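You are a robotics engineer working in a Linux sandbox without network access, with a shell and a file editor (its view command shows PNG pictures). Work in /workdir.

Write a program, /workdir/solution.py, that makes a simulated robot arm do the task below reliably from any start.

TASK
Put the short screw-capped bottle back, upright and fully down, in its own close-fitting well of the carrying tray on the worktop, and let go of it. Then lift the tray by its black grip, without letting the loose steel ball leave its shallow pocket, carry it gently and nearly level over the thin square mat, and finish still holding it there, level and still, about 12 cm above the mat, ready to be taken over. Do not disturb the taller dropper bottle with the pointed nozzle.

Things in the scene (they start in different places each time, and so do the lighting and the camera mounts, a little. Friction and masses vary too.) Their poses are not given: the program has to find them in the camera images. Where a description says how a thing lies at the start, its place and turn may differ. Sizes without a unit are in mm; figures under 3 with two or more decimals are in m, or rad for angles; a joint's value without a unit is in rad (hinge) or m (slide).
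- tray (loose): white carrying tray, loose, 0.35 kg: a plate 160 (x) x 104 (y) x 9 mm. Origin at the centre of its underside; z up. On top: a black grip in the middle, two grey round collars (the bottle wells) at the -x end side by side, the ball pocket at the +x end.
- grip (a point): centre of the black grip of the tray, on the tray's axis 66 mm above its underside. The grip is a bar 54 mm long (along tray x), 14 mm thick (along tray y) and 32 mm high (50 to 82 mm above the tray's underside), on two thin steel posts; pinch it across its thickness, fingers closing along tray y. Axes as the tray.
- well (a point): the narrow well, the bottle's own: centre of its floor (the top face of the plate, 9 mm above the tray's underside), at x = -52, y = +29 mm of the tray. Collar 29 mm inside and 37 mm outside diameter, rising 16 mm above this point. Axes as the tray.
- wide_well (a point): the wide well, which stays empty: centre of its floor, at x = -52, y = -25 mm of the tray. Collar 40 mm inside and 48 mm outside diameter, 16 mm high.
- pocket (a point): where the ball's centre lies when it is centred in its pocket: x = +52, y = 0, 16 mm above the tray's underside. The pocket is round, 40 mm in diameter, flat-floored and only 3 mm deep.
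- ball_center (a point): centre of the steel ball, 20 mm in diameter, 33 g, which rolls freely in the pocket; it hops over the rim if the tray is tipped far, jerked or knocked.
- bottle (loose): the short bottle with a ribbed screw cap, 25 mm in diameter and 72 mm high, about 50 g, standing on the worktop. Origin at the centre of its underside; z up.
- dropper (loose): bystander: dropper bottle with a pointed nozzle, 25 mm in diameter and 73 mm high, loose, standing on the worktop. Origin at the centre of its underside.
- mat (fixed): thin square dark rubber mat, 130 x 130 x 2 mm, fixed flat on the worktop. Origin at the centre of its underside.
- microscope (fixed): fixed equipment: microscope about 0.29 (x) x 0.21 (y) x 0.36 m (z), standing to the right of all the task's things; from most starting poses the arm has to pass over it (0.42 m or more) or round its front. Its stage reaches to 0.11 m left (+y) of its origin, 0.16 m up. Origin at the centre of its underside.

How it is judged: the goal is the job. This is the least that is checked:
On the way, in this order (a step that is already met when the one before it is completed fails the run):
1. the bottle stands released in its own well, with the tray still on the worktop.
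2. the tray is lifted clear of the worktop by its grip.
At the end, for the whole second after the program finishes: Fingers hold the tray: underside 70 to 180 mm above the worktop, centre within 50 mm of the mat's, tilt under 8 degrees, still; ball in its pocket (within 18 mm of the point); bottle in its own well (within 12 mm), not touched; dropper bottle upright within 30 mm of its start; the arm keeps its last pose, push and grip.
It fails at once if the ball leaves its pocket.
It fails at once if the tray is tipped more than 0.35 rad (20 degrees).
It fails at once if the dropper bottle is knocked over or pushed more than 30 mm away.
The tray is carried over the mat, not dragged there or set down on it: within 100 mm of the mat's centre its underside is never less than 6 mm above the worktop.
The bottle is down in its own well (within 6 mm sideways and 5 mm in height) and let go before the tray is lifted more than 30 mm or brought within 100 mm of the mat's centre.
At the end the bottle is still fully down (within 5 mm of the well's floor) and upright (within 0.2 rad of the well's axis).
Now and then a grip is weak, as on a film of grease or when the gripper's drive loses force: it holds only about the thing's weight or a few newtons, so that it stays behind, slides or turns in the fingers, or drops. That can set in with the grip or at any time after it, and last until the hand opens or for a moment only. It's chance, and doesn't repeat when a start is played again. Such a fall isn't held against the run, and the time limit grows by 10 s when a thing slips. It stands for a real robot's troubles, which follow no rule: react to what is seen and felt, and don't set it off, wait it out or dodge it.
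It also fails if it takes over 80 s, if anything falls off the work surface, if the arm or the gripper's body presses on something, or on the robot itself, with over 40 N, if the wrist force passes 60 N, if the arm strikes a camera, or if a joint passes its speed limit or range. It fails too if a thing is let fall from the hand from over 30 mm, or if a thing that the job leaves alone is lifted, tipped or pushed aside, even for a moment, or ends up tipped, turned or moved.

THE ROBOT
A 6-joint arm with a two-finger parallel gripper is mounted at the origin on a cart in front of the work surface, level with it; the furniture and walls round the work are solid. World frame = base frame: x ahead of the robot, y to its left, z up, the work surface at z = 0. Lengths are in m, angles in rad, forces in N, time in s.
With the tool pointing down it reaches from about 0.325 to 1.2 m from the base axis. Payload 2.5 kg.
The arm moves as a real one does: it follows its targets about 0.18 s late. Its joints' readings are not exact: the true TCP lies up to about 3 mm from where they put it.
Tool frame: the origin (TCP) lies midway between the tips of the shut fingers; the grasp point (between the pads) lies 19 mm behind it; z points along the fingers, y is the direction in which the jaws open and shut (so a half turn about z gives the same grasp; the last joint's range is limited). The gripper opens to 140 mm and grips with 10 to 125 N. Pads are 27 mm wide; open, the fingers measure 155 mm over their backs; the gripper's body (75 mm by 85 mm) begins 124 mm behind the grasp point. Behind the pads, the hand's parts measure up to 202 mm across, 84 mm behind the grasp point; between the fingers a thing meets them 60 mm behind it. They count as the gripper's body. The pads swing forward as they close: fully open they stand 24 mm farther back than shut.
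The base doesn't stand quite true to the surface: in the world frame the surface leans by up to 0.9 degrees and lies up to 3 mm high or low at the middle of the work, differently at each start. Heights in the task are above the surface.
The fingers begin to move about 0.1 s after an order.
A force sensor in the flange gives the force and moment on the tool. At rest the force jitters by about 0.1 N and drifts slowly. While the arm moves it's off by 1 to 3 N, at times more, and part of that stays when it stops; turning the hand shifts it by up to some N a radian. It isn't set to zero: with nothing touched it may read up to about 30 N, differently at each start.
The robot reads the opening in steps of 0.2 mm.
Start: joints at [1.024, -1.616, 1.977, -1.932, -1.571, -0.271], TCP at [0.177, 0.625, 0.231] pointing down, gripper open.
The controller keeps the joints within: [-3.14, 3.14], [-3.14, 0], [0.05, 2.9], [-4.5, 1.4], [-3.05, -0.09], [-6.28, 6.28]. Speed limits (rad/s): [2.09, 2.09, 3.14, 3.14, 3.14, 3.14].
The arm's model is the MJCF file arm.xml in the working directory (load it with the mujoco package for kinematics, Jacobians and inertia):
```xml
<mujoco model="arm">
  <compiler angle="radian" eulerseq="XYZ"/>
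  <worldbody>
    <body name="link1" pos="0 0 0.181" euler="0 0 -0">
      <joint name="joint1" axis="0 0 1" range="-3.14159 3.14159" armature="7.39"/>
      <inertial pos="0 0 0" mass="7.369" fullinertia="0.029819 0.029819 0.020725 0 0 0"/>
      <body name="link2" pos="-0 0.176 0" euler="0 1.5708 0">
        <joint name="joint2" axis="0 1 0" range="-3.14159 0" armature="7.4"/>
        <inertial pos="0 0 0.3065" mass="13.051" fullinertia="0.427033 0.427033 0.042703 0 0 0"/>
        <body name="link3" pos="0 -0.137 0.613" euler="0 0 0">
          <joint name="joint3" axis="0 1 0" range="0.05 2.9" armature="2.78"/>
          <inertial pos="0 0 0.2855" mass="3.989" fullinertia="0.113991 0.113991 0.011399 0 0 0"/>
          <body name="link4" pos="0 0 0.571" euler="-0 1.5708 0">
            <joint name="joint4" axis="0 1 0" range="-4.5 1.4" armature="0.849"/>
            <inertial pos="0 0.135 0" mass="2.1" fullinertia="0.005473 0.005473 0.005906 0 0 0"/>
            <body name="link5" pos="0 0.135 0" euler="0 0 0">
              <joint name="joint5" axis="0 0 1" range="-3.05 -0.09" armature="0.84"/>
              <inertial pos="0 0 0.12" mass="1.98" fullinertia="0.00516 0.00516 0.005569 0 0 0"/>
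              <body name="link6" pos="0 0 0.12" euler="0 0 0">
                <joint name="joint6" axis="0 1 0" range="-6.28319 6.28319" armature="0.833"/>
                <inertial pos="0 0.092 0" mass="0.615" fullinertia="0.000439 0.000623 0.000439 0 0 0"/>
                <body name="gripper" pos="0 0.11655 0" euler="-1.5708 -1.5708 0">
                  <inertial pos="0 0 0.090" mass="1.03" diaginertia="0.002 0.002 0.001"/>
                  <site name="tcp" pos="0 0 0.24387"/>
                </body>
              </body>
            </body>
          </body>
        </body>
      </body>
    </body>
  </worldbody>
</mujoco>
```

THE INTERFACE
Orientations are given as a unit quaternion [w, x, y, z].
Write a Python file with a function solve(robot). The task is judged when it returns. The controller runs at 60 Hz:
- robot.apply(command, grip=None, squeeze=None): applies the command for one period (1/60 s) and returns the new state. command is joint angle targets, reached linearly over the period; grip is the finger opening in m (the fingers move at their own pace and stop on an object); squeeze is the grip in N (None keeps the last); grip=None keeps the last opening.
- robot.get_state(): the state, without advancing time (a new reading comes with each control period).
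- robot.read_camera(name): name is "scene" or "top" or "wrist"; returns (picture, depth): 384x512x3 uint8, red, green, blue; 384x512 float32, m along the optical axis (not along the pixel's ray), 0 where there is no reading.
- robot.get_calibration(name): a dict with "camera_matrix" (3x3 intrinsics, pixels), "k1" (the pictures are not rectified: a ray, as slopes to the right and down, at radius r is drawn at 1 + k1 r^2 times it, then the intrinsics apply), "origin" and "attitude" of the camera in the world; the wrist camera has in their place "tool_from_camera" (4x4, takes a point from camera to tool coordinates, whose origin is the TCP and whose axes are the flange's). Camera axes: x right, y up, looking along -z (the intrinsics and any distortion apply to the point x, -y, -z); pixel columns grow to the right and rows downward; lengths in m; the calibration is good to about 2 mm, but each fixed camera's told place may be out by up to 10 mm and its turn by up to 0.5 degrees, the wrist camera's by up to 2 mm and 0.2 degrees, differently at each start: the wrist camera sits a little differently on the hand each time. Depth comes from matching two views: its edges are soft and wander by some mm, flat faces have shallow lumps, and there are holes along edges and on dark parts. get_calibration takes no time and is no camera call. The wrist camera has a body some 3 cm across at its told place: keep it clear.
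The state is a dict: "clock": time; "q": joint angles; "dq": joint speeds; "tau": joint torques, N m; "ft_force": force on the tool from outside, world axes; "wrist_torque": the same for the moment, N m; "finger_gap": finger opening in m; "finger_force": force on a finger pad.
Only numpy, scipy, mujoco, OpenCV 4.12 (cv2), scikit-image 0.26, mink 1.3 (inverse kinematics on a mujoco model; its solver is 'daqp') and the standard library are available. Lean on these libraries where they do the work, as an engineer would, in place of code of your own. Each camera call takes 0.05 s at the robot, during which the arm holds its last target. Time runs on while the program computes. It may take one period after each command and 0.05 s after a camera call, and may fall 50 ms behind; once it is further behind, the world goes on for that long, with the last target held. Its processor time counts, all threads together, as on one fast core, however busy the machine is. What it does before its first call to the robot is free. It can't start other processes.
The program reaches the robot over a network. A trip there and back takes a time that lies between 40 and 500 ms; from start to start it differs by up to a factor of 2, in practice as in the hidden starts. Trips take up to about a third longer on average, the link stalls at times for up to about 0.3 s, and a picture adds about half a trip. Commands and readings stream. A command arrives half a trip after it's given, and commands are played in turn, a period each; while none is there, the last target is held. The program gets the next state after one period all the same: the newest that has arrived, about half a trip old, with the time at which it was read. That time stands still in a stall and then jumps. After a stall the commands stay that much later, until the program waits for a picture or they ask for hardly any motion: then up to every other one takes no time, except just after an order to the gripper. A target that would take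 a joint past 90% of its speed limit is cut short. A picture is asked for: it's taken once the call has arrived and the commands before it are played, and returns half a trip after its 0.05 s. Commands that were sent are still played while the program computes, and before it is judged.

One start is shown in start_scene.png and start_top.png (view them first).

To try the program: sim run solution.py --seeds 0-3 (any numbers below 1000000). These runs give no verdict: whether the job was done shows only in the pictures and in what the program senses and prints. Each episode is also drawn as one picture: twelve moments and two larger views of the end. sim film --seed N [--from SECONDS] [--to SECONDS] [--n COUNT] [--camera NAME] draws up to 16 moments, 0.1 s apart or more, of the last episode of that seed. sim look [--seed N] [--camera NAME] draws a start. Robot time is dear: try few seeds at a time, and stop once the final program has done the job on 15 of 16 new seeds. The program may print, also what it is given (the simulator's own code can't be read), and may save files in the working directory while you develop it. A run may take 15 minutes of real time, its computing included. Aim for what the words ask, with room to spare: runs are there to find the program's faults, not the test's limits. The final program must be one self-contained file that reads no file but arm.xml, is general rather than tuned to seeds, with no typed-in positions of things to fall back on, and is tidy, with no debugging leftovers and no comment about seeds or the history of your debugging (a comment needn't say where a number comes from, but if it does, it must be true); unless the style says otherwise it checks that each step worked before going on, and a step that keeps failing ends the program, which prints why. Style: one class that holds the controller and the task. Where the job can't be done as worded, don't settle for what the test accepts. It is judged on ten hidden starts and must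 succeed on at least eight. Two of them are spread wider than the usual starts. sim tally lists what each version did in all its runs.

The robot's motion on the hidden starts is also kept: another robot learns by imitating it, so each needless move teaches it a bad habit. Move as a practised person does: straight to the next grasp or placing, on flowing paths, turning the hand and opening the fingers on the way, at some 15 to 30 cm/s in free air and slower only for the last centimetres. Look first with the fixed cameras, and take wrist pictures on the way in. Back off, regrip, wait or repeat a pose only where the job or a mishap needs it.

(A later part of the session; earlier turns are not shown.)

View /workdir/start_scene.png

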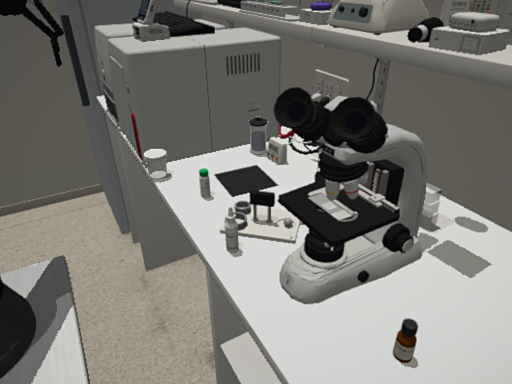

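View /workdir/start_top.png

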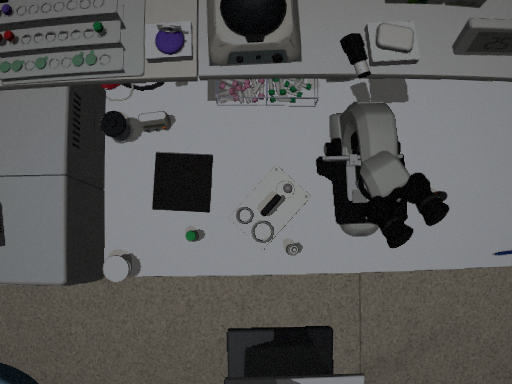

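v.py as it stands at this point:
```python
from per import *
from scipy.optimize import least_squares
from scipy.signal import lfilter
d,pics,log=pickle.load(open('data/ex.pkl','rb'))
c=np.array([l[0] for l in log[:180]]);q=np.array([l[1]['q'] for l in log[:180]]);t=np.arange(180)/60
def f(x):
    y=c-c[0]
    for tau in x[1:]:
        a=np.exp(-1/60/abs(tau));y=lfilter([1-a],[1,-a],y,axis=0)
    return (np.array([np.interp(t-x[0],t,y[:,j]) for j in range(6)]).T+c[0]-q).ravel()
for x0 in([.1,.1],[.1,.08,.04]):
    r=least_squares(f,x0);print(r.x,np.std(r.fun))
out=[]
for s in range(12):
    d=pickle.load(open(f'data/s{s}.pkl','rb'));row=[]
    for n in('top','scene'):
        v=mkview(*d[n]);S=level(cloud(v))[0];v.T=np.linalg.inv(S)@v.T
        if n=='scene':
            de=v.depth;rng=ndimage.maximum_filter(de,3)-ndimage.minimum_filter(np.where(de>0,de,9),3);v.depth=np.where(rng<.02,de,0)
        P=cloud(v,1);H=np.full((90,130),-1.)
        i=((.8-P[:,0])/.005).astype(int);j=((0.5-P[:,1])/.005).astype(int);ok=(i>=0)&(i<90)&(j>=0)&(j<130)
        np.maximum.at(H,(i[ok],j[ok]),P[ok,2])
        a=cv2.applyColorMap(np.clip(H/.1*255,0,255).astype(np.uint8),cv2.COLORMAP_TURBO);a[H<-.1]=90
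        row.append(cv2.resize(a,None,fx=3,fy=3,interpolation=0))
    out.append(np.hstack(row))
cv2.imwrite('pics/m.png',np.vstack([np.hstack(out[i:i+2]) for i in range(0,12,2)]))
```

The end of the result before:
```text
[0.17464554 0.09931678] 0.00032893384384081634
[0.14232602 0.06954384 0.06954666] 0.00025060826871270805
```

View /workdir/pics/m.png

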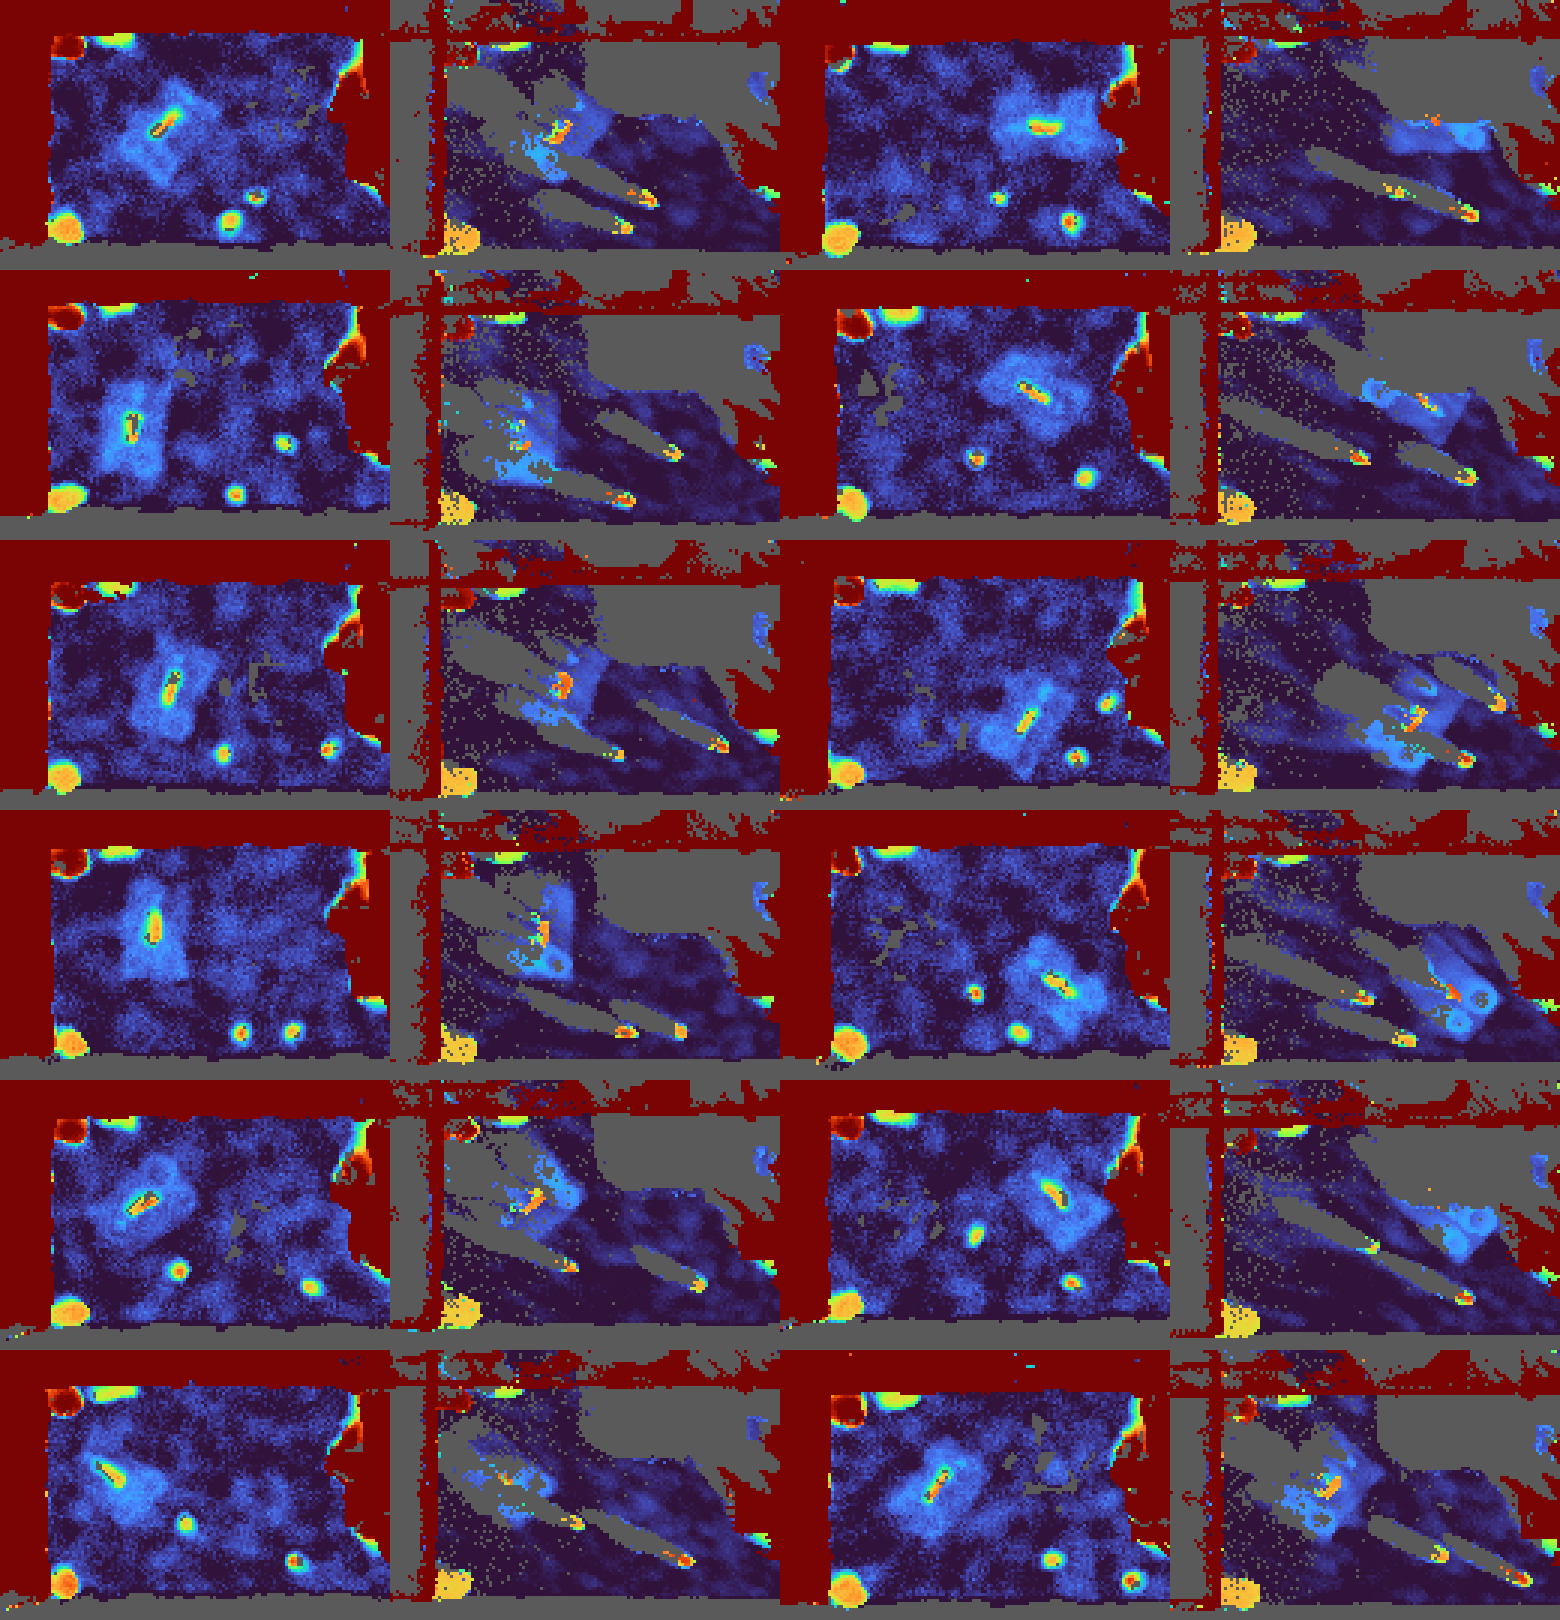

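```bash
cd /workdir; cat > solution.py <<'E'
"""Seat the screw-capped bottle in its well, then hold the tray level over the mat."""
from types import SimpleNamespace

import cv2
import mink
import mujoco
import numpy as np
from scipy import ndimage
from scipy.optimize import least_squares
from scipy.spatial.transform import Rotation

RATE = 60.0
LEAD = 0.08

WELL, WIDE_WELL = np.array([-0.052, 0.029]), np.array([-0.052, -0.025])
COLLARS = ((WELL, 0.0145, 0.0185), (WIDE_WELL, 0.020, 0.024))
PLATE_HALF, PLATE_TOP, COLLAR_TOP = np.array([0.080, 0.052]), 0.009, 0.025
BAR_HALF, BAR_TOP = np.array([0.027, 0.007]), 0.082
BOTTLE_RADIUS, BOTTLE_HEIGHT = 0.0125, 0.072
CAP_RADIUS, CAP_HEIGHT = 0.0125, 0.012
MAT_SIDE = 0.130

BOTTLE_PINCH, BOTTLE_OPENING, BOTTLE_SQUEEZE = 0.042, 0.048, 20.0
TRAY_PINCH, TRAY_SQUEEZE = 0.044, 70.0
HANDOVER_HEIGHT = 0.120
FREE_SPEED = 0.28
MAP_CORNER, MAP_CELL, MAP_SHAPE = np.array([-0.1, -0.6]), 0.004, (290, 380)
MAP_LEVELS = np.arange(0.025, 0.55, 0.01)
MARGIN = 0.03


def rigid(rotation, position):
    T = np.eye(4)
    T[:3, :3], T[:3, 3] = rotation, position
    return T


def transform(T, points):
    return np.asarray(points) @ T[:3, :3].T + T[:3, 3]


def turned(xy, angle):
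    c, s = np.cos(angle), np.sin(angle)
    return np.asarray(xy) @ np.array([[c, s], [-s, c]])


def at_height(xy, z):
    xy = np.asarray(xy, float)
    return np.concatenate([xy, np.broadcast_to(z, xy.shape[:-1])[..., None]], -1)


def circle(count):
    angles = np.arange(count) * 2 * np.pi / count
    return np.c_[np.cos(angles), np.sin(angles)]


def hand_pose(xy, z, yaw, pitch=0.0):
    return np.array([xy[0], xy[1], z, yaw, pitch, 0.0])


def hand_axes(poses):
    return Rotation.from_euler('ZYX', poses[..., 3:]).as_matrix() * [1, -1, -1]


class TrayHandover:
    def __init__(self, robot):
        self.robot = robot
        self.arm = mink.Configuration(mujoco.MjModel.from_xml_path('arm.xml'))
        self.reach = mink.FrameTask('tcp', 'site', position_cost=1.0, orientation_cost=1.0)
        self.state = robot.get_state()
        self.target = np.array(self.state['q'])
        self.surface = np.eye(4)
        self.yaw = 0.0
        self.map_corner = MAP_CORNER.copy()
        self.camera_shift = np.zeros(3)

    # ---------------------------------------------------------------- motion
    def tool_frame(self, q):
        self.arm.update(q)
        return np.linalg.inv(self.surface) @ self.arm.get_transform_frame_to_world('tcp', 'site').as_matrix()

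    def pose(self):
        T = self.tool_frame(self.target)
        angles = Rotation.from_matrix(T[:3, :3] * [1, -1, -1]).as_euler('ZYX')
        angles[0] += 2 * np.pi * np.round((self.yaw - angles[0]) / (2 * np.pi))
        return np.r_[T[:3, 3], angles]

    def command(self, pose, grip=None):
        self.reach.set_target(mink.SE3.from_matrix(self.surface @ rigid(hand_axes(pose), pose[:3])))
        self.arm.update(self.target)
        for _ in range(2):
            self.arm.integrate_inplace(mink.solve_ik(self.arm, [self.reach], 1.0, 'daqp', 1e-8, limits=[]), 1.0)
        self.target, self.yaw = self.arm.q.copy(), pose[3]
        self.state = self.robot.apply(self.target, grip)

    def hold(self, seconds, grip=None, squeeze=None):
        forces = []
        for _ in range(round(seconds * RATE)):
            self.state = self.robot.apply(self.target, grip, squeeze)
            grip = squeeze = None
            forces.append(self.state['ft_force'])
        return np.mean(forces, 0)

    @staticmethod
    def trajectory(start, legs, blend, turn_rate=1.4):
        poses = np.array([start] + [pose for pose, _ in legs])
        steps = np.diff(poses, axis=0)
        spans = np.maximum(np.linalg.norm(steps[:, :3], axis=1) / [speed for _, speed in legs],
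                           np.abs(steps[:, 3:]).max(1) / turn_rate)
        times = np.r_[0, np.cumsum(spans + 1e-6)]
        window = np.hanning(round(blend * RATE) + 2)[1:-1]
        ticks = np.arange(1 - len(window), times[-1] * RATE + len(window) + 1) / RATE
        return np.array([np.convolve(np.interp(ticks, times, column), window / window.sum(), 'valid')
                         for column in poses.T]).T

    def follow(self, path, grip=None, alarm=None, brake=0.3):
        path = path + LEAD * RATE * np.diff(path, axis=0, append=path[-1:])
        for i, pose in enumerate(path):
            self.command(pose, grip if i == 0 else None)
            if alarm and alarm():
                for tick in i + np.cumsum(np.linspace(1, 0, round(brake * RATE))):
                    self.command(np.array([np.interp(tick, np.arange(len(path)), c) for c in path.T]))
                return False
        return True

    def move(self, legs, blend=0.4, **options):
        return self.follow(self.trajectory(self.pose(), legs, blend), **options)

    def pinch(self, thickness, squeeze):
        gap = self.state['finger_gap']
        self.hold(1 / RATE, thickness + 0.006, squeeze)
        self.hold(max(gap - thickness - 0.006, 0) / 0.24 + 1 / RATE)
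        for opening in np.arange(thickness + 0.006, thickness - 0.004, -0.001):
            self.hold(1 / RATE, opening)
        self.hold(1 / RATE, 0.0)
        for _ in range(60):
            self.hold(1 / RATE)
            if self.state['finger_force'] > 0.6 * squeeze:
                break
        return abs(self.state['finger_gap'] - thickness) < 0.004

    # ---------------------------------------------------------------- pictures
    def picture(self, name):
        rgb, depth = self.robot.read_camera(name)
        self.state = self.robot.get_state()
        told = self.robot.get_calibration(name)
        if name == 'wrist':
            tool = self.tool_frame(self.state['q'])
            frame = tool @ rigid(np.eye(3), self.camera_shift) @ told['tool_from_camera']
        else:
            tool = None
            frame = rigid(Rotation.from_quat(told['attitude'], scalar_first=True).as_matrix(), told['origin'])
        rgb = rgb.astype(np.float32)
        K = np.asarray(told['camera_matrix'])
        green = (rgb[..., 1] - rgb[..., 0]) / (rgb[..., 1] + rgb[..., 0] + 12)
        return SimpleNamespace(grey=rgb.mean(2), green=green, rgb=rgb, depth=depth, focal=K.diagonal()[:2], centre=K[:2, 2],
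                               k1=told['k1'], frame=frame, tool=tool)

    @staticmethod
    def project(view, points):
        local = (np.asarray(points) - view.frame[:3, 3]) @ view.frame[:3, :3]
        slopes = local[..., :2] * [1, -1] / -local[..., 2:]
        return slopes * (1 + view.k1 * (slopes ** 2).sum(-1, keepdims=True)) * view.focal + view.centre

    @staticmethod
    def rays(view, pixels):
        slopes = drawn = (pixels - view.centre) / view.focal
        for _ in range(6):
            slopes = drawn / (1 + view.k1 * (slopes ** 2).sum(-1, keepdims=True))
        return at_height(slopes * [1, -1], -1.0) @ view.frame[:3, :3].T

    def on_plane(self, view, pixels, z):
        rays, eye = self.rays(view, pixels), view.frame[:3, 3]
        return eye[:2] + rays[..., :2] * (z - eye[2]) / rays[..., 2:]

    def cloud(self, view, mask=True, step=1):
        rows, columns = step * np.array(np.nonzero(((view.depth > 0) & mask)[::step, ::step]))
        return view.frame[:3, 3] + self.rays(view, np.c_[columns, rows]) * view.depth[rows, columns, None]

    def sample(self, view, image, points):
        pixels = self.project(view, points).astype(np.float32)
        values = cv2.remap(image, pixels.reshape(-1, pixels.shape[-2], 2), None, cv2.INTER_LINEAR,
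                           borderMode=cv2.BORDER_REPLICATE)
        return values.reshape(pixels.shape[:-1])

    @staticmethod
    def fit_worktop(points, tolerances):
        middle = np.median(points, 0)
        terms = np.c_[points[:, :2] - middle[:2], np.ones(len(points))]
        plane = np.array([0, 0, middle[2]])
        for tolerance in tolerances:
            near = np.abs(terms @ plane - points[:, 2]) < tolerance
            plane = np.linalg.lstsq(terms[near], points[near, 2], rcond=None)[0]
        lean = Rotation.from_rotvec([plane[1], -plane[0], 0]).as_matrix()
        return rigid(lean, np.r_[middle[:2], plane[2]] - lean @ np.r_[middle[:2], 0])

    def look_fixed(self, name):
        view = self.picture(name)
        points = self.cloud(view, step=3)
        points = points[(np.abs(points[:, 2]) < 0.04) & (np.hypot(*points[:, :2].T) > 0.33)]
        view.frame = np.linalg.inv(self.fit_worktop(points, (0.015, 0.01, 0.006, 0.005, 0.005))) @ view.frame
        return view

    def look(self):
        self.hold(0.07)
        view = self.picture('wrist')
        points = self.cloud(view, view.grey > 45, step=4)
        bare = ((np.abs(points[:, 2]) < 0.015) & ~self.over_tray(points[:, :2], 0.02)
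                & (np.linalg.norm(points[:, :2] - view.tool[:2, 3], axis=1) < 0.25))
        if bare.sum() > 400:
            change = self.fit_worktop(points[bare], (0.008, 0.004, 0.002, 0.0015))
            self.surface = self.surface @ change
            view.frame, view.tool = np.linalg.solve(change, view.frame), np.linalg.solve(change, view.tool)
        return view

    # ---------------------------------------------------------------- finding things
    def on_tray(self, xy):
        return self.tray[:2] + turned(xy, self.tray[2])

    def over_tray(self, xy, border, half=PLATE_HALF):
        return (np.abs(turned(xy - self.tray[:2], -self.tray[2])) < half + border).all(-1)

    def find_tray(self, view):
        cell = 0.002
        worktop = self.cloud(view, step=4)
        worktop = worktop[(np.abs(worktop[:, 2]) < 0.01) & (np.hypot(*worktop[:, :2].T) > 0.33), :2]
        low, high = np.percentile(worktop, [0.2, 99.8], axis=0)
        grid = np.moveaxis(np.mgrid[low[0]:high[0]:cell, low[1]:high[1]:cell], 0, -1)
        shade = np.log(view.grey + 10)
        plan = self.sample(view, shade, at_height(grid, 0.02))

        def shifted(offset):
            return cv2.warpAffine(plan, np.c_[np.eye(2), -offset[::-1] / cell], plan.shape[::-1],
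                                  borderMode=cv2.BORDER_REPLICATE)

        peaks = []
        for _, inner, outer in COLLARS:
            score = np.mean([np.clip(np.minimum(shifted(d * (inner - 0.004)), shifted(d * (outer + 0.004)))
                                     - shifted(d * (inner + outer) / 2), -0.2, 0.25) for d in circle(16)], 0)
            tops = score == cv2.dilate(score, np.ones((5, 5)))
            best = np.argsort(-score[tops])[:25]
            peaks.append(list(zip(grid[tops][best], score[tops][best])))
        along = np.linspace(-0.02, 0.02, 9)
        found = []
        for narrow, narrow_score in peaks[0]:
            for wide, wide_score in peaks[1]:
                span = narrow - wide
                if abs(np.linalg.norm(span) - (WELL - WIDE_WELL)[1]) < 0.005:
                    yaw = np.arctan2(-span[0], span[1])
                    centre = (narrow + wide) / 2 - turned((WELL + WIDE_WELL) / 2, yaw)
                    lines = [centre + turned(np.c_[along, np.full(9, y)], yaw) for y in (0, -0.018, 0.018)]
                    bar, left, right = self.sample(view, shade, at_height(lines, BAR_TOP - 0.008))
                    bar_score = np.clip(np.minimum(left, right) - bar, -0.25, 0.25).mean()
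                    found.append((narrow_score + wide_score + bar_score, *centre, yaw))
        if not found or max(found)[0] < 0.3:
            raise RuntimeError('the tray is not to be seen')
        self.scores = sorted(found)[::-1][:2]
        return np.array(max(found)[1:])

    def find_mat(self, view):
        worktop = self.cloud(view, step=4)
        brightness = np.median(self.sample(view, view.grey, worktop[np.abs(worktop[:, 2]) < 0.01][None, :30000]))
        dark = cv2.morphologyEx((view.grey < 0.35 * brightness).astype(np.uint8), cv2.MORPH_CLOSE, np.ones((2, 2)))
        heights = view.frame[2, 3] + view.depth * self.rays(view, np.moveaxis(np.indices(dark.shape)[::-1], 0, -1))[..., 2]
        dark[(view.depth > 0) & (np.abs(heights) > 0.03)] = 0
        dark = cv2.morphologyEx(dark, cv2.MORPH_OPEN, np.ones((13, 13)))
        found = []
        for outline in cv2.findContours(dark, cv2.RETR_EXTERNAL, cv2.CHAIN_APPROX_NONE)[0]:
            corners = self.on_plane(view, outline[:, 0], 0.002).astype(np.float32)
            centre, sides, _ = cv2.minAreaRect(corners)
            misfit = np.abs(np.array(sides) - MAT_SIDE).sum() + abs(np.sqrt(cv2.contourArea(corners)) - MAT_SIDE)
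            found.append((misfit, *centre))
        if not found or min(found)[0] > 0.07:
            raise RuntimeError('the mat is not to be seen')
        self.mat_scores = sorted(found)[:2]
        return np.array(min(found)[1:])

    def find_caps(self, view):
        count, labels, stats, _ = cv2.connectedComponentsWithStats((view.green > 0.22).astype(np.uint8))
        caps = []
        for label in np.nonzero(stats[:, cv2.CC_STAT_AREA] > 25)[0][1:]:
            rows, columns = np.nonzero(labels == label)
            depths = view.depth[rows, columns]
            if (depths > 0).sum() < 5:
                continue
            depth = np.percentile(depths[depths > 0], 30)
            pixel = np.array([columns.mean(), rows.mean()])
            size = 2 * np.sqrt(len(rows) / np.pi) * depth / view.focal[0]
            point = view.frame[:3, 3] + depth * self.rays(view, pixel)
            if 0.016 < size < 0.036:
                caps.append(SimpleNamespace(pixel=pixel, point=point, size=size))
        return caps

    def edges(self, view, image, points, normals, reach):
        offsets = np.linspace(-reach, reach, 25)
        profiles = self.sample(view, image, points[:, None] + offsets[:, None] * normals[:, None])
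        rise = ndimage.gaussian_filter1d(profiles, 1.2, axis=1, order=1, mode='nearest')
        peak = rise[:, 1:-1].argmax(1) + 1
        before, top, after = (rise[np.arange(len(peak)), peak + k] for k in (-1, 0, 1))
        step = offsets[1] - offsets[0]
        where = offsets[peak] + step * np.clip((after - before) / (2 * (2 * top - before - after) + 1e-9), -1, 1)
        return where, np.where((top >= before) & (top >= after), top / step, 0)

    def fit_tray(self, view, search):
        shade = np.log(view.grey + 10)
        directions = circle(48)
        rim = np.concatenate([centre + radius * directions for centre, *radii in COLLARS for radius in radii])
        normals = np.concatenate([sign * directions for _ in COLLARS for sign in (-1, 1)])

        def outline(tray):
            xy, outward = tray[:2] + turned(rim, tray[2]), turned(normals, tray[2])
            wall_seen = ((view.frame[:2, 3] - xy) * outward).sum(1) > 0
            return at_height(xy, np.where(wall_seen, PLATE_TOP, COLLAR_TOP)), at_height(outward, 0.0), wall_seen

        def unhidden(points):
            depth = (view.frame[:3, 3] - points) @ view.frame[:3, 2]
            return self.sample(view, nearest, points[None])[0] > depth - 0.025

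        nearest = cv2.erode(np.where(view.depth > 0, view.depth, 9).astype(np.float32), np.ones((5, 5)))
        steps = np.arange(-search, search + 1e-6, 0.0015)
        shifts = np.stack(np.meshgrid(steps, steps, [0]), -1).reshape(-1, 1, 3)
        best = (-np.inf, None)
        for turn in (-0.06, -0.03, 0, 0.03, 0.06):
            yaw = self.tray[2] + turn
            tray = np.r_[self.on_tray(WELL) - turned(WELL, yaw), yaw]
            points, outward, _ = outline(tray)
            points, outward = points[::2], outward[::2]
            contrast = (self.sample(view, shade, points + shifts + 0.0015 * outward)
                        - self.sample(view, shade, points + shifts - 0.0015 * outward))
            score = np.clip(contrast, -0.3, 0.3).mean(1)
            if score.max() > best[0]:
                best = (score.max(), tray + shifts[score.argmax(), 0])
        tray = best[1]
        for reach in (0.003, 0.002):
            points, outward, wall_seen = outline(tray)
            offset, strength = self.edges(view, view.grey, points, outward, reach)
            level = self.sample(view, view.grey, (points + 0.002 * outward)[None])[0] + 10
            good = (strength * 0.001 > 0.08 * level) & unhidden(points)
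            if good.sum() < 40:
                return False
            arm = points[:, :2] - tray[:2]
            terms = np.c_[outward[:, :2], arm[:, 0] * outward[:, 1] - arm[:, 1] * outward[:, 0], np.ones(len(arm))]
            fit = least_squares(lambda x: terms[good] @ x - offset[good], np.zeros(4), lambda x: terms[good],
                                loss='cauchy', f_scale=0.0004)
            tray = tray + fit.x[:3]
        agree = np.abs(fit.fun) < 0.0007
        self.fit = SimpleNamespace(pts=(points + offset[:, None] * outward)[good], res=fit.fun, x=fit.x, score=best[0])
        if agree.sum() < 40:
            return False
        self.tray = tray
        return True

    # ---------------------------------------------------------------- planning
    def map_obstacles(self, view):
        points = self.cloud(view)
        cells = np.round((points[:, :2] - MAP_CORNER) / MAP_CELL).astype(int)
        keep = (cells >= 0).all(1) & (cells < MAP_SHAPE).all(1) & (points[:, 2] < MAP_LEVELS[-1])
        heights = np.zeros(MAP_SHAPE, np.float32)
        np.maximum.at(heights, tuple(cells[keep].T), points[keep, 2].astype(np.float32))
        heights = cv2.medianBlur(cv2.morphologyEx(heights, cv2.MORPH_CLOSE, np.ones((5, 5))), 3)
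        heights = np.where(heights < 0.035, 0, np.maximum(heights, 0.076))
        grid = MAP_CORNER + MAP_CELL * np.moveaxis(np.indices(MAP_SHAPE), 0, -1)
        movable = self.over_tray(grid, 0.0) | (np.linalg.norm(grid - self.bottle, axis=-1) < 0.028)
        heights[movable & (heights < 0.11)] = 0
        tray = np.where(self.over_tray(grid, 0.0, BAR_HALF), BAR_TOP + 0.004, self.over_tray(grid, 0.0) * 0.026)
        self.heights = heights
        self.room = self.distances(heights, MAP_LEVELS)
        self.room_with_tray = self.room.copy()
        self.room_with_tray[..., :7] = self.distances(np.maximum(heights, tray), MAP_LEVELS[:7])

    @staticmethod
    def distances(heights, levels):
        return np.stack([cv2.distanceTransform((heights < level).astype(np.uint8), cv2.DIST_L2, 5)
                         for level in levels], -1).clip(0, 1000) * MAP_CELL

    def clearances(self, poses, gap, load=None, room=None):
        poses = np.atleast_2d(poses)
        finger = [(gap / 2, -0.012, 0.014), (gap / 2, -0.035, 0.014), (gap / 2 + 0.008, -0.06, 0.018),
                  (0.03 + 0.35 * gap, -0.08, 0.02), (0.045 + 0.27 * gap, -0.103, 0.02), (0.04 + 0.1 * gap, -0.14, 0.024)]
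        balls = [(0, side * y, z, r) for y, z, r in finger for side in (-1, 1)]
        balls += [(0, 0, z, 0.047) for z in (-0.17, -0.21, -0.26, -0.31, -0.36)] + [(0.084, -0.019, -0.224, 0.028)]
        balls = np.array(balls + ([] if load is None else load))
        axes = hand_axes(poses)
        centres = poses[:, None, :3] + balls[:, :3] @ axes.transpose(0, 2, 1)
        wrist = poses[:, :3] - 0.360 * axes[:, :, 2]
        heading = np.arctan2(wrist[:, 1], wrist[:, 0]) - np.arcsin(np.minimum(0.174 / np.hypot(*wrist[:, :2].T), 1))
        across = np.c_[-np.sin(heading), np.cos(heading), 0 * heading]
        back = np.cross(across, axes[:, :, 2])
        back *= 0.12 / np.linalg.norm(back, axis=1, keepdims=True)
        links = np.stack([wrist + back / 2] + [wrist + back - d * across for d in (0, 0.07, 0.14)], 1)
        centres, radii = np.concatenate([centres, links], 1), np.r_[balls[:, 3], 0.046, 0.048, 0.048, 0.055]
        cells = np.clip(np.round((centres[..., :2] - self.map_corner) / MAP_CELL).astype(int), 0, np.array(MAP_SHAPE) - 1)
        aside = (self.room if room is None else room)[cells[..., 0], cells[..., 1]]
        above = np.maximum(centres[..., 2:] - MAP_LEVELS, 0).astype(np.float32)
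        return np.sqrt((aside ** 2 + above ** 2).min(-1)) - radii

    def crowding(self, poses, gap, load=None, room=None):
        return (np.maximum(1 - self.clearances(poses, gap, load, room) / MARGIN, 0) ** 2).sum(1)

    def route(self, options, blend, gap, load=None, room=None, **kw):
        start, best = self.pose(), (np.inf, None)
        for legs in options:
            path = self.trajectory(start, legs, blend, **kw)
            length = np.linalg.norm(np.diff(path[:, :3], axis=0), axis=1).sum()
            if length < best[0]:
                cost = length + 0.1 * self.crowding(path[::4], gap, load, room).sum()
                if cost < best[0]:
                    best = (cost, path)
        self.last_clear = self.clearances(best[1][::2], gap, load, room).min(0)
        print('   clear', self.last_clear.min().round(3), self.last_clear.argmin(), 'cost', round(best[0], 2), 'T', len(best[1]) / 60, 'zmax', best[1][:, 2].max().round(3))
        return best[1]

    @staticmethod
    def arc(start, end, speed, side=0.0, rise=0.0):
        chord = end[:2] - start[:2]
        bulge = np.r_[side * turned(chord, np.pi / 2) / (np.linalg.norm(chord) + 1e-9), rise, 0, 0, 0]
        return [(start + u * (end - start) + 4 * u * (1 - u) * bulge, speed) for u in np.linspace(0, 1, 13)]

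    @staticmethod
    def tray_load():
        plate = [(x, y, TRAY_PINCH - 0.012, 0.013) for x in np.linspace(-0.072, 0.072, 7) for y in (-0.044, 0, 0.044)]
        return plate

    def handover_pose(self, yaw):
        offsets = np.r_[[[0, 0]], 0.012 * circle(8), 0.024 * circle(8)]
        turns = np.linspace(-1.5, 1.5, 11)
        poses = np.array([hand_pose(self.mat + offset, HANDOVER_HEIGHT + TRAY_PINCH, yaw + turn)
                          for offset in offsets for turn in turns])
        costs = (self.crowding(poses, 0.014, self.tray_load()) + 0.2 * np.abs(poses[:, 3] - yaw)
                 + 10 * np.linalg.norm(poses[:, :2] - self.mat, axis=1))
        return poses[costs.argmin()], costs.min()

    def plan_turns(self):
        here = self.pose()
        easy = here[3] + np.arctan2(*self.bottle[::-1]) - np.arctan2(here[1], here[0])
        picks = easy + np.linspace(-np.pi, np.pi, 37)
        at_pick = sum(self.crowding([hand_pose(self.bottle, BOTTLE_PINCH + up, yaw) for yaw in picks],
                                    BOTTLE_OPENING, room=self.room_with_tray) for up in (0, 0.07))
        plans = []
        nearest = np.round((easy - self.tray[2]) / np.pi)
        for half_turns in (nearest - 1, nearest, nearest + 1):
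            grip = self.tray[2] + half_turns * np.pi
            at_grip = self.crowding(hand_pose(self.tray, TRAY_PINCH, grip), BOTTLE_OPENING)[0] + self.handover_pose(grip)[1]
            for skew in (0, -0.4, -0.8, -1.2):
                at_well = self.crowding([hand_pose(self.on_tray(WELL), PLATE_TOP + BOTTLE_PINCH + up, grip + skew)
                                         for up in (0, 0.06)], BOTTLE_OPENING).sum()
                costs = (at_grip + at_well + at_pick - 0.2 * skew + 0.1 * np.abs(grip + skew - picks)
                         + 0.03 * np.abs(picks - easy) + 0.02 * (picks - easy) ** 2 + 0.02 * (grip + skew - picks) ** 2)
                plans.append((costs.min(), picks[costs.argmin()], half_turns * np.pi, skew))
        print('plan', np.round(min(plans), 2), 'easy', round(easy, 2))
        _, self.pick_yaw, self.grip_turn, self.well_skew = min(plans)

    # ---------------------------------------------------------------- the task
    def survey(self):
        view = self.look_fixed('top')
        self.tray, self.mat = self.find_tray(view), self.find_mat(view)
        caps = [cap for cap in self.find_caps(view) if 0.04 < cap.point[2] < 0.1]
        if not caps:
            raise RuntimeError('the bottle is not to be seen')
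        cap = min(caps, key=lambda cap: abs(cap.size - 0.025))
        self.bottle = self.on_plane(view, cap.pixel, BOTTLE_HEIGHT - 0.003)
        self.map_obstacles(view)
        print('survey', self.tray.round(3), self.mat.round(3), self.bottle.round(3), [(c.point.round(3), round(c.size, 3)) for c in self.find_caps(view)])

    def run(self):
        self.survey()
        self.plan_turns()
        hover = hand_pose(self.bottle, BOTTLE_HEIGHT + 0.04, self.pick_yaw)
        here = self.pose()
        options = [self.arc(here, hover, FREE_SPEED, side, rise)
                   for rise in (0, 0.04, 0.1) for side in (0, -0.03, 0.03, -0.06, 0.06, -0.09, 0.09, -0.12, 0.12, -0.16)]
        self.follow(self.route(options, 0.6, BOTTLE_OPENING, room=self.room_with_tray), grip=BOTTLE_OPENING)
        view = self.look()
        cap = min(self.find_caps(view), key=lambda c: np.linalg.norm(c.point[:2] - self.bottle))
        seen = self.on_plane(view, cap.pixel, BOTTLE_HEIGHT - 0.005)
        shift = seen - self.bottle
        print('cap', cap, shift)
        self.bottle = seen
        self.tray[:2] += shift
        self.mat += shift
        self.map_corner += shift
        self.move([(hand_pose(self.bottle, BOTTLE_PINCH, self.pick_yaw), 0.15)])
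        self.look()
        print('pinch', self.pinch(0.025, BOTTLE_SQUEEZE), self.state['finger_gap'])
        self.look()
        load = [(0, 0, BOTTLE_PINCH - 0.012, 0.0125)]
        here = self.pose()
        options = []
        for lift in (0.06, 0.085, 0.11):
            over = hand_pose(self.on_tray(WELL), BOTTLE_PINCH + 0.06, self.tray[2] + self.grip_turn + self.well_skew)
            up = here + [0, 0, 0.045, 0, 0, 0]
            for side in (0, -0.03, 0.03):
                options.append([(up, 0.1)] + self.arc(up, over, 0.22, side, lift - 0.05))
        self.follow(self.route(options, 0.45, 0.025, load, self.room_with_tray))
        view = self.look()
        print('tray', self.tray, self.fit_tray(view, 0.009), self.tray, self.find_caps(view))
        self.hold(0.3)
        self.look()


def solve(robot):
    try:
        TrayHandover(robot).run()
    except RuntimeError as reason:
        print('Stopped:', reason)
E
cat > wrap.txt <<'E'

import pickle as _pk, time as _tm
class _Rec:
    def __init__(s, r): s.r=r; s.log=[]; s.pics=[]; s.ctl=None
    def get_state(s): return s.r.get_state()
    def get_calibration(s,n): return s.r.get_calibration(n)
    def apply(s,c,grip=None,squeeze=None):
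        c,grip,squeeze=_hook(s,c,grip,squeeze)
        st=s.r.apply(c,grip,squeeze); s.log.append((np.array(c),grip,st)); return st
    def read_camera(s,n):
        im,de=s.r.read_camera(n); c=s.ctl
        s.pics.append(dict(name=n,im=im,de=de,cal=s.r.get_calibration(n),state=s.r.get_state(),i=len(s.log),
            ctl={k:np.copy(v) for k,v in vars(c).items() if k in('surface','tray','bottle','camera_shift','mat')}))
        return im,de
def _hook(s,c,grip,squeeze): return c,grip,squeeze
#HOOK
def solve(robot):
    r=_Rec(robot); c=TrayHandover(r); r.ctl=c
    try: c.run()
    except RuntimeError as e: print('Stopped:',e)
    finally:
        name='data/r_%d.pkl'%(_tm.time()*1e6%1e12)
        print('end',robot.get_state()['clock'],name); _pk.dump((r.pics,r.log),open(name,'wb'))
E
cat > go.sh <<'E'
#!/bin/bash
cat solution.py wrap.txt > dev.py
[ -n "$2" ] && cat $2 >> dev.py
sim run dev.py --seeds $1 > log 2>&1; cat log
python - <<'P'
import re,os
for blk in re.split(r'(?m)^(?=seed \d+:)',open('log').read()):
    m=re.match(r'seed (\d+):',blk);f=re.search(r'data/r_\d+.pkl',blk)
    if m and f: os.rename(f[0],f'data/r{m[1]}.pkl')
P
E
chmod +x go.sh
cat > off.py <<'E'
import pickle,time,numpy as np,cv2
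from solution import *
class Fake:
    def __init__(s,pic): s.p=pic
    def get_state(s): return s.p['state']
    def read_camera(s,n): return s.p['im'],s.p['de']
    def get_calibration(s,n): return s.p['cal']
    def apply(s,*a): return s.p['state']
def ctl(p):
    c=TrayHandover(Fake(p))
    for k,v in p.get('ctl',{}).items(): setattr(c,k,v.copy())
    return c
if __name__=='__main__':
  for s in range(12):
    d=pickle.load(open(f'data/s{s}.pkl','rb'))
    c=ctl(dict(state=d['state'],im=d['top'][0],de=d['top'][1],cal=d['top'][2]))
    t=time.process_time();c.survey();t1=time.process_time();c.plan_turns();t2=time.process_time()
    hover = hand_pose(c.bottle, BOTTLE_HEIGHT + 0.04, c.pick_yaw);here=c.pose()
    c.route([c.arc(here, hover, FREE_SPEED, side, rise) for rise in (0, 0.04, 0.1) for side in (0, -0.03, 0.03, -0.06, 0.06, -0.09, 0.09, -0.12, 0.12, -0.16)],.6,.048,room=c.room_with_tray)
    print(s,np.round([x[0] for x in c.scores],2),np.round([x[0] for x in c.mat_scores],3),round(t1-t,2),round(t2-t1,2),round(time.process_time()-t2,2))
    g=c.tray[2]+c.grip_turn
    for n,p,l in(('pick',hand_pose(c.bottle,.042,c.pick_yaw),None),('well',hand_pose(c.on_tray(WELL),.051,g+c.well_skew),None),('grip',hand_pose(c.tray,.044,g),None),('end',c.handover_pose(g)[0],c.tray_load())):
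        k=c.clearances(p,.048,l)[0];print('   ',n,k.min().round(3),k.argmin(),end='')
    print((c.handover_pose(g)[0][[0,1,3]]-[*c.mat,g]).round(3))
E
python off.py
```

```text
survey [ 0.588  0.219 -0.629] [0.614 0.022] [0.428 0.116] [(array([ 0.87 , -0.204,  0.411]), np.float64(0.02)), (array([0.427, 0.116, 0.063]), np.float64(0.021))]
plan [ 0.38 -0.61  0.    0.  ] easy 0.27
   clear 0.026 21 cost 0.68 T 3.066666666666667 zmax 0.231
0 [0.75 0.75] [0.007] 0.69 0.02 0.03
    pick 0.041 1    well 0.072 8    grip 0.049 17    end 0.022 17[0.    0.012 0.6  ]
survey [0.587 0.062 1.571] [0.473 0.298] [0.472 0.136] [(array([0.472, 0.136, 0.055]), np.float64(0.021))]
plan [ 0.15  1.5  -0.    0.  ] easy 0.28
   clear 0.013 21 cost 0.88 T 3.0833333333333335 zmax 0.233
1 [0.73 0.73] [0.01] 0.63 0.02 0.04
    pick 0.096 0    well 0.024 7    grip 0.044 21    end 0.043 36[0. 0. 0.]
survey [ 0.535  0.272 -0.111] [0.664 0.147] [0.508 0.026] [(array([0.509, 0.025, 0.054]), np.float64(0.022))]
plan [ 0.43 -0.12  0.    0.  ] easy 0.05
   clear 0.057 0 cost 0.7 T 3.1 zmax 0.231
2 [0.73 0.26] [0.01] 0.63 0.02 0.01
    pick 0.03 9    well 0.037 8    grip 0.074 8    end 0.016 8[-0.012  0.    -1.5  ]
survey [ 0.592  0.078 -2.118] [0.59  0.306] [ 0.456 -0.008] [(array([ 0.456, -0.008,  0.059]), np.float64(0.02))]
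plan [0.24 1.03 3.14 0.  ] easy -0.02
   clear 0.015 9 cost 0.89 T 3.55 zmax 0.279
3 [0.75 0.75] [0.01  0.301] 0.62 0.02 0.04
    pick 0.034 9    well 0.028 9    grip 0.076 21    end 0.026 8[ 0.   0.  -0.9]
survey [ 0.553  0.213 -0.346] [0.568 0.062] [0.444 0.125] [(array([ 0.855, -0.203,  0.407]), np.float64(0.02)), (array([0.444, 0.125, 0.061]), np.float64(0.021))]
plan [ 0.05 -0.25  0.    0.  ] easy 0.28
   clear 0.051 17 cost 0.58 T 2.7 zmax 0.231
4 [0.75 0.17] [0.008 0.305] 0.66 0.03 0.01
    pick 0.108 9    well 0.092 8    grip 0.06 17    end 0.025 38[0. 0. 0.]
survey [ 0.497  0.094 -0.547] [0.513 0.243] [ 0.522 -0.049] [(array([ 0.523, -0.051,  0.059]), np.float64(0.021))]
plan [6.72 1.83 3.14 0.  ] easy -0.09
   clear 0.011 12 cost 1.72 T 3.6666666666666665 zmax 0.233
5 [0.74 0.17] [0.009] 0.69 0.03 0.04
    pick 0.005 9    well 0.086 6    grip 0.05 6    end 0.079 38[0. 0. 0.]
survey [ 0.597  0.239 -0.   ] [0.555 0.079] [0.432 0.012] [(array([0.432, 0.011, 0.062]), np.float64(0.02))]
plan [0.   0.03 0.   0.  ] easy 0.03
   clear 0.012 1 cost 0.93 T 3.466666666666667 zmax 0.279
6 [0.75 0.1 ] [0.011] 0.71 0.02 0.04
    pick 0.034 4    well 0.064 8    grip 0.029 17    end 0.063 19[0. 0. 0.]
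survey [0.511 0.037 0.811] [0.577 0.287] [0.424 0.103] [(array([0.424, 0.103, 0.058]), np.float64(0.021))]
plan [ 0.03  0.76 -0.    0.  ] easy 0.24
   clear 0.018 21 cost 0.78 T 3.2 zmax 0.279
7 [0.75 0.75] [0.007] 0.65 0.03 0.04
    pick 0.076 0    well 0.046 9    grip 0.053 9    end 0.037 36[0. 0. 0.]
survey [0.589 0.259 2.2  ] [0.541 0.052] [ 0.454 -0.016] [(array([ 0.454, -0.017,  0.059]), np.float64(0.021))]
plan [ 0.05 -0.73 -3.14  0.  ] easy -0.04
   clear 0.018 21 cost 0.88 T 3.4833333333333334 zmax 0.233
8 [0.74 0.28] [0.006 0.308] 0.69 0.02 0.04
    pick 0.03 17    well 0.052 17    grip 0.048 17    end 0.035 37[0. 0. 0.]
survey [0.6   0.043 0.785] [0.569 0.296] [0.541 0.171] [(array([0.815, 0.337, 0.444]), np.float64(0.016)), (array([0.541, 0.172, 0.058]), np.float64(0.021))]
plan [ 0.13  0.31 -0.   -0.4 ] easy 0.31
   clear -0.024 17 cost 1.75 T 3.1166666666666667 zmax 0.233
9 [0.75 0.19] [0.012] 0.64 0.02 0.04
    pick 0.104 17    well 0.024 9    grip 0.029 9    end 0.03 36[0. 0. 0.]
survey [0.587 0.31  0.89 ] [0.543 0.072] [0.506 0.189] [(array([0.507, 0.19 , 0.056]), np.float64(0.021))]
plan [ 0.21 -1.74 -3.14  0.  ] easy 0.36
   clear -0.008 0 cost 2.18 T 2.8833333333333333 zmax 0.279
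10 [0.75 0.75] [0.01] 0.67 0.02 0.03
    pick 0.148 21    well 0.076 9    grip 0.056 9    end 0.051 38[0. 0. 0.]
survey [ 0.566  0.233 -0.709] [0.606 0.054] [0.454 0.05 ] [(array([ 0.86 , -0.208,  0.413]), np.float64(0.024)), (array([0.454, 0.049, 0.059]), np.float64(0.021))]
plan [ 0.15 -0.59  0.    0.  ] easy 0.11
   clear -0.002 9 cost 1.81 T 3.3833333333333333 zmax 0.279
11 [0.74 0.29] [0.007] 0.62 0.03 0.04
    pick 0.08 7    well 0.068 8    grip 0.06 17    end 0.022 17[0. 0. 0.]
```

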